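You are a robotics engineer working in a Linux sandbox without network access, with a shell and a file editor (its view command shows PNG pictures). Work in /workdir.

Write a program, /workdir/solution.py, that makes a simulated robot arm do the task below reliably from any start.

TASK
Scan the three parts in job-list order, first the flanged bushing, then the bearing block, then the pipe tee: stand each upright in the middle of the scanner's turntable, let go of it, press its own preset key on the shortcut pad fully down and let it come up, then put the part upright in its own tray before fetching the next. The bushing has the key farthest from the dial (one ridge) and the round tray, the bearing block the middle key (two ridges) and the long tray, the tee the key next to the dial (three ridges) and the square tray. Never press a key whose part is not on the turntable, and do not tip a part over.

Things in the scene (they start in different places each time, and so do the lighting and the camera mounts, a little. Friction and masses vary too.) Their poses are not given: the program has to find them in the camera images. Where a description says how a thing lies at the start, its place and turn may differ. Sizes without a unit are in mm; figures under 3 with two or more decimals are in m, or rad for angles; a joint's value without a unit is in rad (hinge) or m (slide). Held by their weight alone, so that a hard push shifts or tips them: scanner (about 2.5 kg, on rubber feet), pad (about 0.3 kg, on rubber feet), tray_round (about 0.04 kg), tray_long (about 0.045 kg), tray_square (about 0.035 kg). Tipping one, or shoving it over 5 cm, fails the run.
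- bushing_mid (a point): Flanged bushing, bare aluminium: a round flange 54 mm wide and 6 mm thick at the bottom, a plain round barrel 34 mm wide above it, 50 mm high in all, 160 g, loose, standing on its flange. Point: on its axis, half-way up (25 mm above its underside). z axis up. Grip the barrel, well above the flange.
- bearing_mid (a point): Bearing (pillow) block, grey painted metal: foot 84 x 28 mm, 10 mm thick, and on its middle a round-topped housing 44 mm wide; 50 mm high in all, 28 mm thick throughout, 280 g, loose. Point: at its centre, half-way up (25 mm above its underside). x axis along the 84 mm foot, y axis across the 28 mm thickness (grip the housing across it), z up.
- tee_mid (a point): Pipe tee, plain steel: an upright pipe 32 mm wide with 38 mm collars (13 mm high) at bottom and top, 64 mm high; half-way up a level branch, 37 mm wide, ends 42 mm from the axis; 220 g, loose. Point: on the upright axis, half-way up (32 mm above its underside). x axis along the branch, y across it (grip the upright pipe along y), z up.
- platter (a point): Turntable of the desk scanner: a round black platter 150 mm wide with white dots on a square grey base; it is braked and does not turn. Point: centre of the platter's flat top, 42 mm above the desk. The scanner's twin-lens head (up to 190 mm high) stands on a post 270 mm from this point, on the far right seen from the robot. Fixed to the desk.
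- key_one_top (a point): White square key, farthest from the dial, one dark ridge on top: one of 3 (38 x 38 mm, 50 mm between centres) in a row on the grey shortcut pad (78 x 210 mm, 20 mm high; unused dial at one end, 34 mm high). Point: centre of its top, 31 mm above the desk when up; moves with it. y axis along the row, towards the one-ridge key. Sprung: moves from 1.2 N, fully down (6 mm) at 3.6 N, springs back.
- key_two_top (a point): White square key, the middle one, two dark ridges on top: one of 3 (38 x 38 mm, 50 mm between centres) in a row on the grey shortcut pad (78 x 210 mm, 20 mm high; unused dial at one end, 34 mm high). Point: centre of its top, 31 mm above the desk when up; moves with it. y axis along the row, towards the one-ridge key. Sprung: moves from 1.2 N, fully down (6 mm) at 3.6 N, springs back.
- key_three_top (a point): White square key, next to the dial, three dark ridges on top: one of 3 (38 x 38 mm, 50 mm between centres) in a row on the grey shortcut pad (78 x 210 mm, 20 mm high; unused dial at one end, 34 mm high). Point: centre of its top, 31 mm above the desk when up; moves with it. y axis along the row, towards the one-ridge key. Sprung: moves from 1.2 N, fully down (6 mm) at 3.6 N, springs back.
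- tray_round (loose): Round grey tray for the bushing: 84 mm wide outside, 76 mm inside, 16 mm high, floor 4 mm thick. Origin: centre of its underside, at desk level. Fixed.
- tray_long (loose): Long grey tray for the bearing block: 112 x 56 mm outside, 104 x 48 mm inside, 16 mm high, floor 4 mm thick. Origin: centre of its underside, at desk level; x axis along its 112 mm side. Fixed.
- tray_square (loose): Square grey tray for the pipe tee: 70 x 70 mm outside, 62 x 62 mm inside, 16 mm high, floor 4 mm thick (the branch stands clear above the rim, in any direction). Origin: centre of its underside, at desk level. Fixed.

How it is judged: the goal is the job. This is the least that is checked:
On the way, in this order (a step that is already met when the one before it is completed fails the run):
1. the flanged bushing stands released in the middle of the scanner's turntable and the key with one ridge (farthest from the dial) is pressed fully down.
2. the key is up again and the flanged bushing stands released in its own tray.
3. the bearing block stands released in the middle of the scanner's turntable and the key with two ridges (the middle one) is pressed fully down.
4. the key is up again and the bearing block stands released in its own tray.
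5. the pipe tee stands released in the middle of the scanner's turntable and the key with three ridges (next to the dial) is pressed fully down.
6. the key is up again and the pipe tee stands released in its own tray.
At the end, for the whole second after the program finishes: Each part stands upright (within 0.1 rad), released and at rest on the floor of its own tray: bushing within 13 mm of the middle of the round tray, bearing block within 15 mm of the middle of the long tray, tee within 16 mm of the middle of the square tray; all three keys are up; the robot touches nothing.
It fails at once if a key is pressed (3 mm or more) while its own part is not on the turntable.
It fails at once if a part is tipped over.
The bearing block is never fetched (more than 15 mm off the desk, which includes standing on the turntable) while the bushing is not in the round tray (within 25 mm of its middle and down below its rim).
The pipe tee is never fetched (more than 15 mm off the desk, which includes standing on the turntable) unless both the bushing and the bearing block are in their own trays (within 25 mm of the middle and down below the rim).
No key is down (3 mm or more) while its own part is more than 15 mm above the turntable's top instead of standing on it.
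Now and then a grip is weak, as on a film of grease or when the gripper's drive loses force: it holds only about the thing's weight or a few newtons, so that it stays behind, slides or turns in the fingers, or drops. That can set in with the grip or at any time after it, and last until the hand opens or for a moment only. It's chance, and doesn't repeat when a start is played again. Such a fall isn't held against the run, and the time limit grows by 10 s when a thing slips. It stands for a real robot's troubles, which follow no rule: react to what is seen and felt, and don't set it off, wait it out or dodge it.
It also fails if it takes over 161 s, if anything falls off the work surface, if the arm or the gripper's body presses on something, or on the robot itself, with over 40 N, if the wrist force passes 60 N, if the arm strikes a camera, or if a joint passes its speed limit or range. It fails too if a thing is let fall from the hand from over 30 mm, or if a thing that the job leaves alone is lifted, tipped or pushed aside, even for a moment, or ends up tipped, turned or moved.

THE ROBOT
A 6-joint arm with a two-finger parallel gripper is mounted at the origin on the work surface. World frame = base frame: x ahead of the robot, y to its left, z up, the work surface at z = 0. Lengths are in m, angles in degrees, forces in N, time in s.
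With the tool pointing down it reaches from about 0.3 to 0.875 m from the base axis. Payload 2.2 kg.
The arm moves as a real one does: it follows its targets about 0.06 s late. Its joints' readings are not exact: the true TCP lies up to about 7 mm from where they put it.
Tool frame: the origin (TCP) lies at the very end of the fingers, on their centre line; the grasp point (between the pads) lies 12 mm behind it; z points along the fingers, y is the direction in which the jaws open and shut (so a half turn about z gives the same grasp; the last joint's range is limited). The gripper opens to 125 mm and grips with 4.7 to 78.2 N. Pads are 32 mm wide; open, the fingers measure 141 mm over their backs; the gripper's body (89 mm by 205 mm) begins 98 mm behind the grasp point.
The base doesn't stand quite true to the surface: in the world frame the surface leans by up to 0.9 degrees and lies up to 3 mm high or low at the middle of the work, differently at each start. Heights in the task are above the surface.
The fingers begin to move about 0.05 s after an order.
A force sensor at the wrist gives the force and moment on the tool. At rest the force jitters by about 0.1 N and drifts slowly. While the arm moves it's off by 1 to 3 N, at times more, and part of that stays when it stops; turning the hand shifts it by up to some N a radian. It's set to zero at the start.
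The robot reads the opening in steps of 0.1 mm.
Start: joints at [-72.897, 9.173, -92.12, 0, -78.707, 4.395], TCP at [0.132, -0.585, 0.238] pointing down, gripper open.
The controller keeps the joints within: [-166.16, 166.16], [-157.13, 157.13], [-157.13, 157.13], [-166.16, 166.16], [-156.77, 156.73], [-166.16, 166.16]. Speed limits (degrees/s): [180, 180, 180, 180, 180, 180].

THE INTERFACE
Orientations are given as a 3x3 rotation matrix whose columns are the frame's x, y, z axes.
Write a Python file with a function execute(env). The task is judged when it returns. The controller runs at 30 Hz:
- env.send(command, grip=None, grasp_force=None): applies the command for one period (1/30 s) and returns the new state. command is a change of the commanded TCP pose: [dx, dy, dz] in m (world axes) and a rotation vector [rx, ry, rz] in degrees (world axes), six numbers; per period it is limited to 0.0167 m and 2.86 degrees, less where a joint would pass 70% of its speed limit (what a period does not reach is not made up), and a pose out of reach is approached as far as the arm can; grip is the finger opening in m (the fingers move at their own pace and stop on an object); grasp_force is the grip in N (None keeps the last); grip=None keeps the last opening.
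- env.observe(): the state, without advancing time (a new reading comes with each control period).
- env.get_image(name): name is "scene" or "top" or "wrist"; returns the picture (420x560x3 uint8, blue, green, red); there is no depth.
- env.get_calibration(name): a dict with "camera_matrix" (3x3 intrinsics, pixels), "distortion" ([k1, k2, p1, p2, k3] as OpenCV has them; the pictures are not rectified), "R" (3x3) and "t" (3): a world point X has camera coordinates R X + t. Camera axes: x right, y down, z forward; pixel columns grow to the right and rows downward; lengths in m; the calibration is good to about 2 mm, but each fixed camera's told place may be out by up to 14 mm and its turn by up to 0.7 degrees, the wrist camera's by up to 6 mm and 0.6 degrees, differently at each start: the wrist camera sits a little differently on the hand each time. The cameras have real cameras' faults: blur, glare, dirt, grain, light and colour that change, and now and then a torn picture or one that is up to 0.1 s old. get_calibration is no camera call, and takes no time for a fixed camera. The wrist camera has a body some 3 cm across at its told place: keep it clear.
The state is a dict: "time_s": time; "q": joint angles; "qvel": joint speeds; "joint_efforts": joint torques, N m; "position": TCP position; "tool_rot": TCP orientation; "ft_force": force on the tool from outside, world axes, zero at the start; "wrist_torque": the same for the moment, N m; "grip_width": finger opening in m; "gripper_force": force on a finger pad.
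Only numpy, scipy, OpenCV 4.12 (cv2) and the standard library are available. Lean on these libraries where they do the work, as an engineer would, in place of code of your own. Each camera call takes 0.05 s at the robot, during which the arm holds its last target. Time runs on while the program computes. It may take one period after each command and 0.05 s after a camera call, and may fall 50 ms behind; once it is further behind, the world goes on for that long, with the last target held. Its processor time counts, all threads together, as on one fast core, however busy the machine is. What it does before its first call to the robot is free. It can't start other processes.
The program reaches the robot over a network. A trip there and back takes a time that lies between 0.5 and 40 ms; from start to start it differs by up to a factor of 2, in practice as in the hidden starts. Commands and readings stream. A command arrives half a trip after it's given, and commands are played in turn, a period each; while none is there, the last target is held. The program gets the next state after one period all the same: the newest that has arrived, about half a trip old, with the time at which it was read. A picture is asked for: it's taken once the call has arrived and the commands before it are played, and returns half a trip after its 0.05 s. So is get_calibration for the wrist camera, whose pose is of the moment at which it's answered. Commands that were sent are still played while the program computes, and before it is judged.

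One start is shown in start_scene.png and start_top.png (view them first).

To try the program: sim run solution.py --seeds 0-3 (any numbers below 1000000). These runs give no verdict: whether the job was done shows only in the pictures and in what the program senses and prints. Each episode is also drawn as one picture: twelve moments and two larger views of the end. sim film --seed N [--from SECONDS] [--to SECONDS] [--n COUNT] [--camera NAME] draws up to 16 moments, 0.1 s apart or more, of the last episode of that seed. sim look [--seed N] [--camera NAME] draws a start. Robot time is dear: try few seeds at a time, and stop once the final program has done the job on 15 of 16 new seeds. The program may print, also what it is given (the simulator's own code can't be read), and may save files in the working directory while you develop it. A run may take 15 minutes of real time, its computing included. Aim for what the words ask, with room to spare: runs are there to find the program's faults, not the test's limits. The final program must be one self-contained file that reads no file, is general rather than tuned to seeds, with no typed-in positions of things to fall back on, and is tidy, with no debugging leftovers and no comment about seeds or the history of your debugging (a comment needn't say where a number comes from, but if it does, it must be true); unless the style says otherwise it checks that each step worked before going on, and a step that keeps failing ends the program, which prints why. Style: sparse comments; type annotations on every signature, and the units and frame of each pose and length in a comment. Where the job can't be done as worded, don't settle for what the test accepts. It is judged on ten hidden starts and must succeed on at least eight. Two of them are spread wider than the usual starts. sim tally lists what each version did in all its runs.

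View /workdir/start_scene.png

View /workdir/start_top.png

```bash
cd /workdir; ls -la; sim --help; sim run --help; sim look --help; sim film --help; nproc; python3 -V
```

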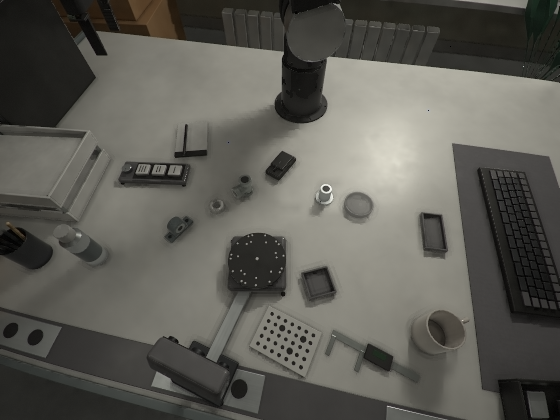

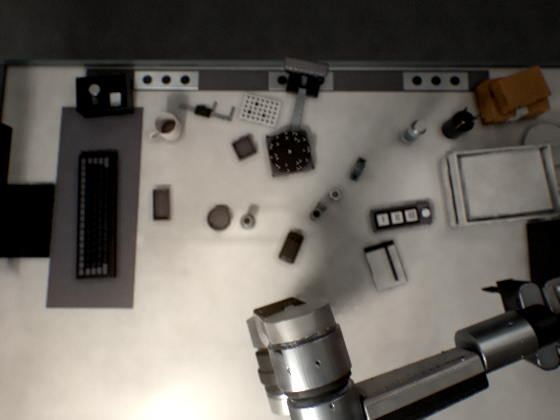

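```text
total 560
drwxr-xr-x  3 agent agent   4096 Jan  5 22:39 .
drwxr-xr-x 23 root  root    4096 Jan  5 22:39 ..
drwxr-xr-x  2 agent agent   4096 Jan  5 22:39 pics
-rw-r--r--  1 agent agent 245262 Jan  1  1970 start_scene.png
-rw-r--r--  1 agent agent 314384 Jan  1  1970 start_top.png
usage: sim [-h] {run,look,film,tally} ...

positional arguments:
  {run,look,film,tally}

options:
  -h, --help            show this help message and exit
usage: sim run [-h] [--seeds SEEDS] [--film] program

positional arguments:
  program

options:
  -h, --help     show this help message and exit
  --seeds SEEDS
  --film
usage: sim look [-h] [--seed SEED] [--camera CAMERA]

options:
  -h, --help       show this help message and exit
  --seed SEED
  --camera CAMERA
usage: sim film [-h] [--seed SEED] [--from START] [--to STOP] [--n N]
                [--camera CAMERA]

options:
  -h, --help       show this help message and exit
  --seed SEED
  --from START
  --to STOP
  --n N
  --camera CAMERA
4
Python 3.13.15
```

```bash
cd /workdir; for s in 0 1 2 3; do sim look --seed $s; done; sim look --seed 0 --camera wrist; ls -la pics; sim tally; python3 -c "import cv2,scipy,numpy;print(cv2.__version__,scipy.__version__,numpy.__version__)"; pip list 2>/dev/null
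```

```text
picture: /workdir/pics/look_1.png
picture: /workdir/pics/look_2.png
picture: /workdir/pics/look_3.png
picture: /workdir/pics/look_4.png
picture: /workdir/pics/look_5.png
total 1468
drwxr-xr-x 2 agent agent   4096 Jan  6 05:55 .
drwxr-xr-x 3 agent agent   4096 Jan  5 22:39 ..
-rw-r--r-- 1 agent agent 451110 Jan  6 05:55 look_1.png
-rw-r--r-- 1 agent agent 254279 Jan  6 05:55 look_2.png
-rw-r--r-- 1 agent agent 256920 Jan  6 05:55 look_3.png
-rw-r--r-- 1 agent agent 261392 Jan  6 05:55 look_4.png
-rw-r--r-- 1 agent agent 261324 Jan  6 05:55 look_5.png
no runs yet
4.12.0 1.16.1 2.3.5
```

View /workdir/pics/look_1.png

View /workdir/pics/look_2.png

View /workdir/pics/look_3.png

View /workdir/pics/look_4.png

View /workdir/pics/look_5.png

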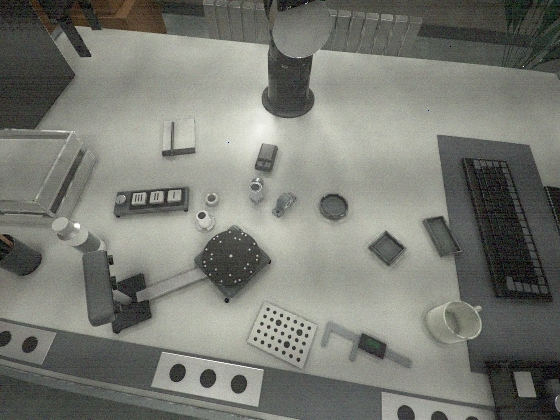

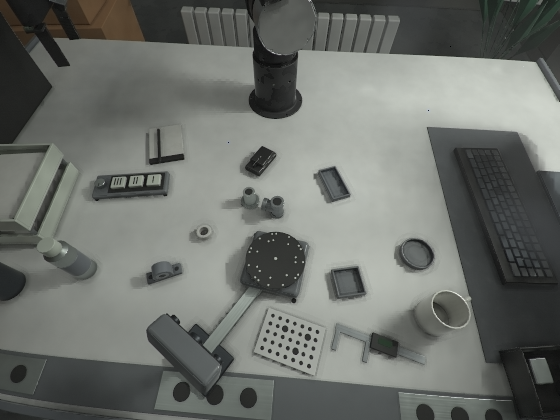

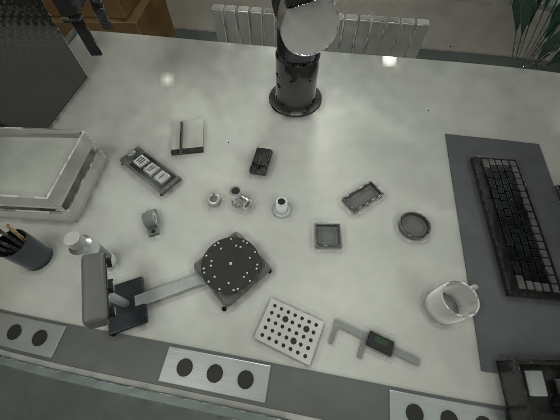

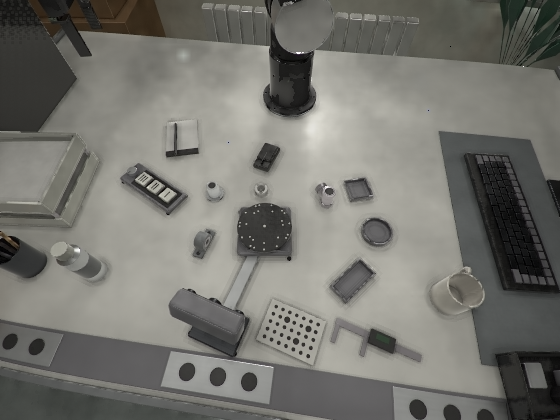

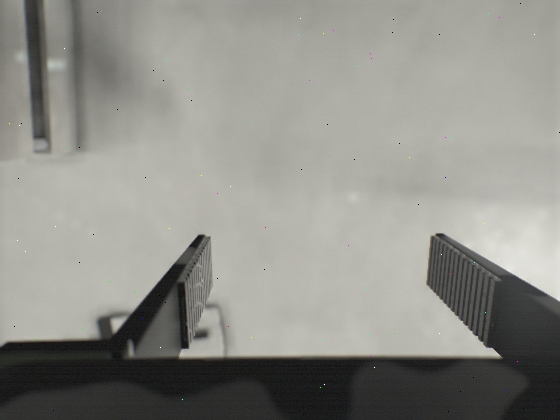

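```bash
cd /workdir; mkdir -p dev data; cat > dev/probe.py <<'E'
import numpy as np, cv2, time, os
def execute(env):
    np.set_printoptions(precision=4,suppress=True)
    print(env.observe(), os.getcwd(), [k for k in dir(env) if not k.startswith('_')])
    for n in ['scene','top','wrist']:
        c=env.get_calibration(n); print(n,c); R=np.array(c['R']);t=np.array(c['t']); print('pos',-R.T@t)
    s=env.observe(); Rt=np.array(s['tool_rot']); print(Rt.T@(-R.T@t-s['position']), Rt.T@R.T)
E
time sim run dev/probe.py --seeds 0
```

```bash
cd /workdir; time (for s in 4 5 6 7 8 9 10 11 12 13 14 15; do sim look --seed $s --camera top; done); python3 -c "
import cv2,numpy as np
im=[cv2.imread(f'pics/look_{i}.png')[30:330,80:500] for i in range(6,18)]
cv2.imwrite('pics/m.png',np.vstack([np.hstack(im[i:i+4]) for i in (0,4,8)]))"
```

```text
seed 0: ran (1.32 s)
  peaks (forces smoothed over 0.04 s; joint_speed as a share of its limit): {'wrist_N': 0.86, 'joint_speed': 0.0}
  printed:
    {'time_s': 0.0, 'q': array([-72.8907,   9.5219, -92.693 ,   0.1386, -78.7131,   4.3943]), 'qvel': array([ 0.0216,  0.3444, -0.6869,  0.07  , -0.2182,  0.0248]), 'joint_efforts': array([ -0.1518, -39.173 ,  30.1048,  -1.8488,  -0.0761,   0.0014]), 'position': array([ 0.1313, -0.5795,  0.2294]), 'tool_rot': array([[ 0.2196, -0.9756, -0.0025],
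           [-0.9755, -0.2196,  0.0162],
           [-0.0163, -0.0011, -0.9999]]), 'ft_force': array([0., 0., 0.]), 'wrist_torque': array([-0.0001, -0.0011,  0.0007]), 'gripper_force': 0.0, 'grip_width': 0.12500799999999998} /workdir ['MotionError', 'get_calibration', 'get_image', 'observe', 'send']
    scene {'camera_matrix': array([[296.3975,   0.    , 276.9013],
           [  0.    , 295.5925, 203.3837],
           [  0.    ,   0.    ,   1.    ]]), 'distortion': array([ 0.057, -0.05 ,  0.   ,  0.   ,  0.   ]), 'R': array([[-0.1501,  0.9885,  0.0197],
           [ 0.8525,  0.1395, -0.5038],
           [-0.5007, -0.0589, -0.8636]]), 't': array([ 0.036 , -0.3806,  1.1329])}
    pos [0.8971 0.0842 0.7859]
    top {'camera_matrix': array([[428.3912,   0.    , 276.7963],
           [  0.    , 428.3912, 189.9787],
           [  0.    ,   0.    ,   1.    ]]), 'distortion': array([0., 0., 0., 0., 0.]), 'R': array([[-0.013 , -0.9999, -0.0079],
           [-0.989 ,  0.014 , -0.147 ],
           [ 0.1471,  0.0059, -0.9891]]), 't': array([0.0267, 0.4986, 1.43  ])}
    pos [0.2832 0.0113 1.4879]
    wrist {'camera_matrix': array([[369.3667,   0.    , 276.9333],
           [  0.    , 369.3667, 209.6167],
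           [  0.    ,   0.    ,   1.    ]]), 'distortion': array([0.043, 0.   , 0.   , 0.   , 0.   ]), 'R': array([[-0.9757, -0.2191, -0.0012],
           [-0.2126,  0.9454,  0.2471],
           [-0.053 ,  0.2413, -0.969 ]]), 't': array([0.0244, 0.5434, 0.5849])}
    pos [ 0.1703 -0.6495  0.4326]
    [ 0.0736 -0.023  -0.2046] [[-0.0005 -0.973  -0.2308]
     [ 1.     -0.0004 -0.0002]
     [ 0.0001 -0.2308  0.973 ]]
1 run

real	0m2.143s
user	0m0.035s
sys	0m0.017s
```

```text
picture: /workdir/pics/look_6.png
picture: /workdir/pics/look_7.png
picture: /workdir/pics/look_8.png
picture: /workdir/pics/look_9.png
picture: /workdir/pics/look_10.png
picture: /workdir/pics/look_11.png
picture: /workdir/pics/look_12.png
picture: /workdir/pics/look_13.png
picture: /workdir/pics/look_14.png
picture: /workdir/pics/look_15.png
picture: /workdir/pics/look_16.png
picture: /workdir/pics/look_17.png

real	0m27.390s
user	0m0.393s
sys	0m0.105s
```

View /workdir/pics/m.png

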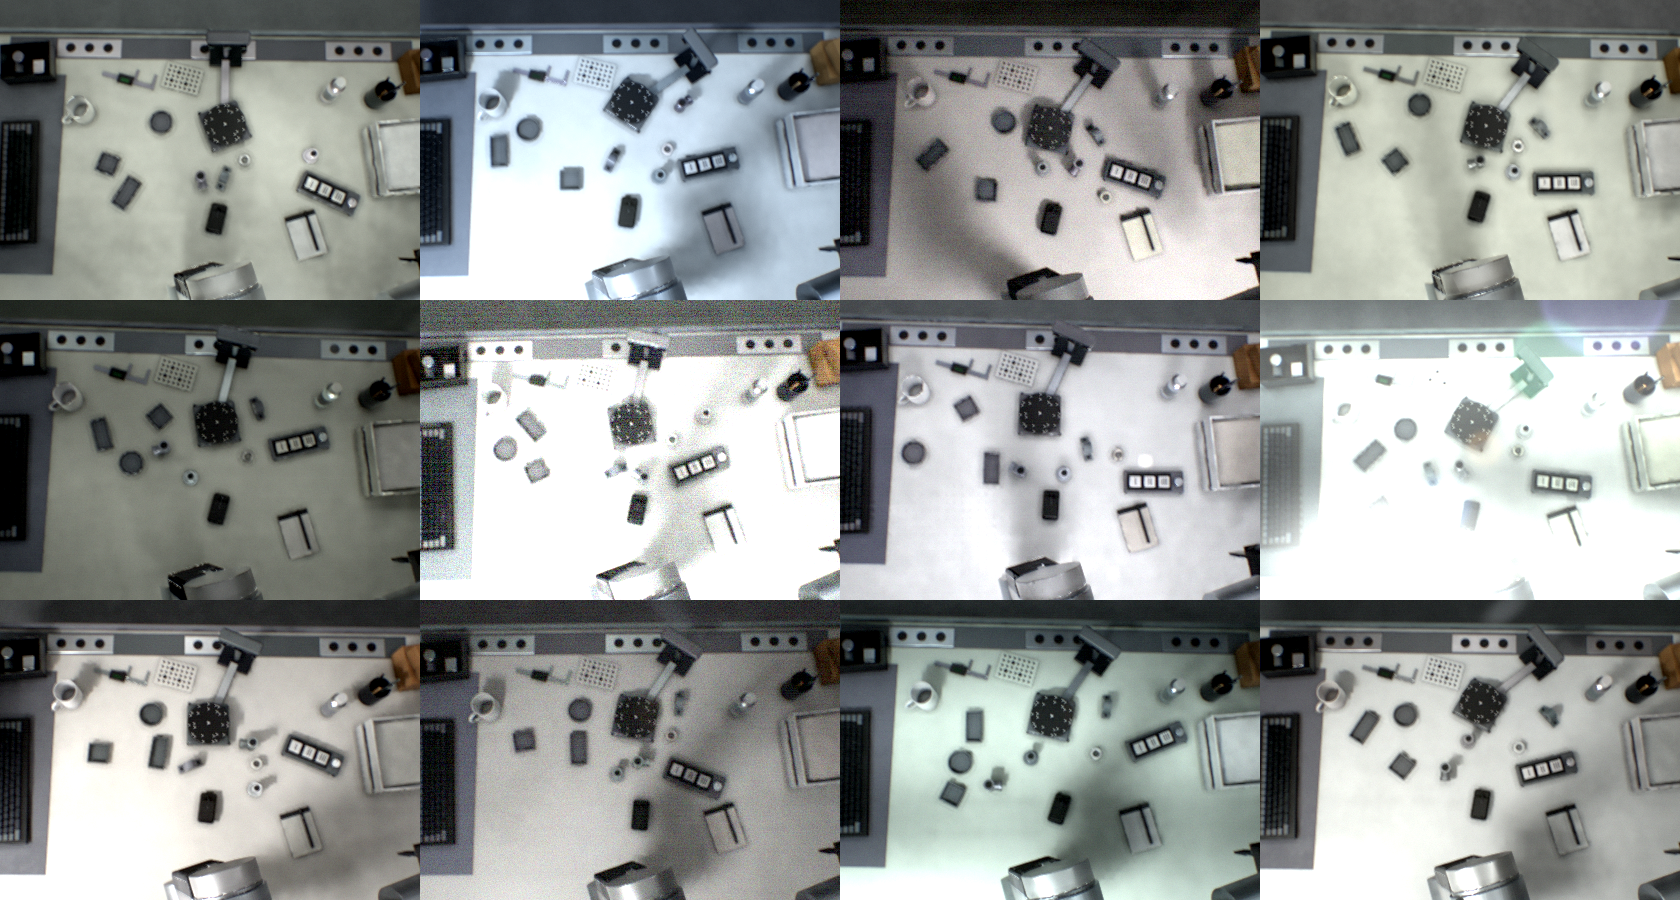

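```bash
cd /workdir; cat > dev/collect.py <<'E'
import numpy as np, cv2, pickle, glob
from scipy.spatial.transform import Rotation as Rot
def down(yaw):
    c,s=np.cos(np.radians(yaw)),np.sin(np.radians(yaw)); return np.array([[c,s,0],[s,-c,0],[0,0,-1.]])
def move(env,p,yaw,grip=None):
    s=env.observe(); d=np.array(p)-s['position']; r=Rot.from_matrix(down(yaw)@s['tool_rot'].T).as_rotvec(degrees=True)
    T=max(np.linalg.norm(d)/0.25,np.linalg.norm(r)/48,0.6); n=int(T*30)
    u=np.diff((1-np.cos(np.linspace(0,np.pi,n+1)))/2)
    for k in u: env.send(np.r_[d*k,r*k],grip=grip)
    tr=[]
    for i in range(12): s=env.send(np.zeros(6)); tr.append(np.linalg.norm(s['position']-p)*1000)
    print(np.round(s['time_s'],2),np.round((s['position']-p)*1000,1),np.round(tr,1),np.round(s['q']),np.round(s['ft_force'],1))
def execute(env):
    D=[]
    def snap(n):
        im=env.get_image(n); D.append(dict(name=n,im=im,cal=env.get_calibration(n),st=env.observe()))
    for n in ['scene','top','wrist']: snap(n)
    for p,y,g in [((.42,-.28,.25),-20,None),((.58,-.2,.25),0,None),((.45,-.05,.25),0,None),((.58,.05,.25),0,None),((.56,.28,.25),0,None),((.42,.25,.25),20,None),((.5,.1,.25),70,None),((.5,0,.25),-70,.06),((.52,0,.13),0,0.0)]:
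        move(env,p,y,g); snap('wrist')
    key=int(abs(D[0]['cal']['t'][0])*1e6)
    pickle.dump(D,open(f'data/a_{key}.pkl','wb')); print(key)
E
time sim run dev/collect.py --seeds 0-1; python3 -c "
import cv2,numpy as np,pickle,glob
for j,f in enumerate(sorted(glob.glob('data/a_*'))):
  D=pickle.load(open(f,'rb')); im=[d['im'] for d in D[3:]]
  cv2.imwrite(f'pics/m{j}.png',np.vstack([np.hstack(im[i:i+3]) for i in (0,3,6)]))"
```

```text
seed 0: ran (16.72 s)
  peaks (forces smoothed over 0.04 s; joint_speed as a share of its limit): {'wrist_N': 3.5, 'joint_speed': 0.59}
  printed:
    2.28 [ 0.8 -5.9  9.4] [10.1 10.1 10.3 10.5 10.4 10.4 10.6 10.8 10.9 10.9 11.  11.1] [ -29.   -5. -105.    0.  -80.   -9.] [-1.2 -0.1 -0.6]
    3.49 [ 0.  -0.4  0.9] [3.2 3.9 3.8 2.7 1.5 0.7 0.9 1.4 1.6 1.5 1.2 1. ] [-15.  11. -89.  -0. -80. -15.] [-1.1 -0.1 -0.7]
    4.76 [ 0.1 -0.1 -1.2] [2.8 2.5 2.4 1.8 0.7 0.7 1.3 1.6 1.6 1.5 1.4 1.2] [  -1.  -12. -112.    0.  -80.   -1.] [-1.2 -0.6 -0.4]
    5.9 [-0.1  0.7  1.2] [3.4 4.  3.9 3.  1.8 0.9 1.1 1.6 1.7 1.6 1.4 1.4] [ 10.   6. -94.   0. -80.   9.] [-1.1 -0.  -0.5]
    7.31 [-0.  -0.3 -1. ] [2.1 2.7 2.5 1.7 1.3 1.4 1.6 1.7 1.6 1.5 1.2 1.1] [ 31.  13. -87.   0. -80.  31.] [-1.  -0.1 -0.4]
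    8.42 [ 0.  -0.6 -0.4] [5.4 4.9 4.9 4.5 3.2 1.7 0.6 0.6 0.7 0.4 0.5 0.7] [  36.   -7. -107.   -0.  -80.   16.] [-1.3 -0.9 -0.4]
    9.96 [-0.1  0.6  0.2] [0.8 0.3 0.3 0.5 0.9 0.7 0.5 0.6 0.8 0.7 0.6 0.7] [  16.   -4. -104.    0.  -80.  -54.] [-0.9 -1.4 -0.4]
    13.37 [0.2 0.3 0.3] [1.5 1.2 1.1 1.  0.9 0.8 0.7 0.6 0.6 0.5 0.5 0.5] [   5.   -5. -106.   -0.  -80.   75.] [-0.3  0.3 -0.3]
    15.31 [-0.5 -0.2 -0.4] [1.3 1.3 1.1 0.8 0.5 0.5 0.8 0.9 0.8 0.6 0.5 0.7] [   5.    3. -111.   -0.  -66.    5.] [-1.4 -0.4 -0.3]
    36003
seed 1: ran (16.76 s)
  peaks (forces smoothed over 0.04 s; joint_speed as a share of its limit): {'wrist_N': 3.5, 'joint_speed': 0.59}
  printed:
    2.29 [ 0.9 -5.8  9.4] [10.1 10.2 10.3 10.5 10.4 10.4 10.6 10.8 10.9 10.9 11.  11.1] [ -29.   -5. -105.    0.  -80.   -9.] [ 0.2  0.7 -0.3]
    3.51 [ 0.  -0.4  0.9] [3.2 4.  3.8 2.8 1.5 0.7 0.9 1.4 1.6 1.5 1.2 1. ] [-15.  11. -89.  -0. -80. -15.] [ 0.1  1.1 -0.6]
    4.79 [ 0.1 -0.1 -1.2] [2.8 2.5 2.4 1.8 0.7 0.8 1.4 1.6 1.6 1.5 1.4 1.3] [  -1.  -12. -112.    0.  -80.   -1.] [-0.   0.7 -0.2]
    5.93 [-0.1  0.7  1.2] [3.4 4.  3.9 3.  1.8 0.9 1.1 1.6 1.7 1.6 1.5 1.4] [ 10.   6. -94.   0. -80.   9.] [ 0.   1.3 -0.7]
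    7.34 [ 0.1 -0.5 -1. ] [2.1 2.5 2.3 1.6 1.3 1.3 1.6 1.7 1.6 1.5 1.3 1.1] [ 31.  13. -87.   0. -80.  31.] [-0.1  1.1 -0.3]
    8.45 [-0.  -0.5 -0.4] [5.4 4.9 4.9 4.5 3.2 1.6 0.5 0.5 0.6 0.4 0.5 0.6] [  36.   -7. -107.   -0.  -80.   16.] [ 0.1  0.9 -0.6]
    9.99 [-0.1  0.5  0.2] [0.8 0.3 0.3 0.4 0.8 0.6 0.4 0.6 0.7 0.6 0.5 0.6] [  16.   -4. -104.    0.  -80.  -54.] [-0.6  1.3 -0.6]
    13.4 [0.2 0.3 0.3] [1.5 1.3 1.1 1.  0.9 0.8 0.7 0.7 0.6 0.6 0.5 0.5] [   5.   -5. -106.    0.  -80.   75.] [ 0.   0.3 -0.2]
    15.34 [-0.5 -0.2 -0.4] [1.5 1.4 1.3 1.  0.6 0.6 0.9 1.  0.9 0.7 0.6 0.6] [   5.    3. -111.   -0.  -66.    5.] [ 0.2  0.8 -0.5]
    5803
seed 0 drawn, picture: /workdir/pics/film_3_0.png
seed 1 drawn, picture: /workdir/pics/film_3_1.png
2 run

real	0m21.822s
user	0m0.031s
sys	0m0.015s
```

View /workdir/pics/m0.png

View /workdir/pics/m1.png

View /workdir/pics/film_3_1.png

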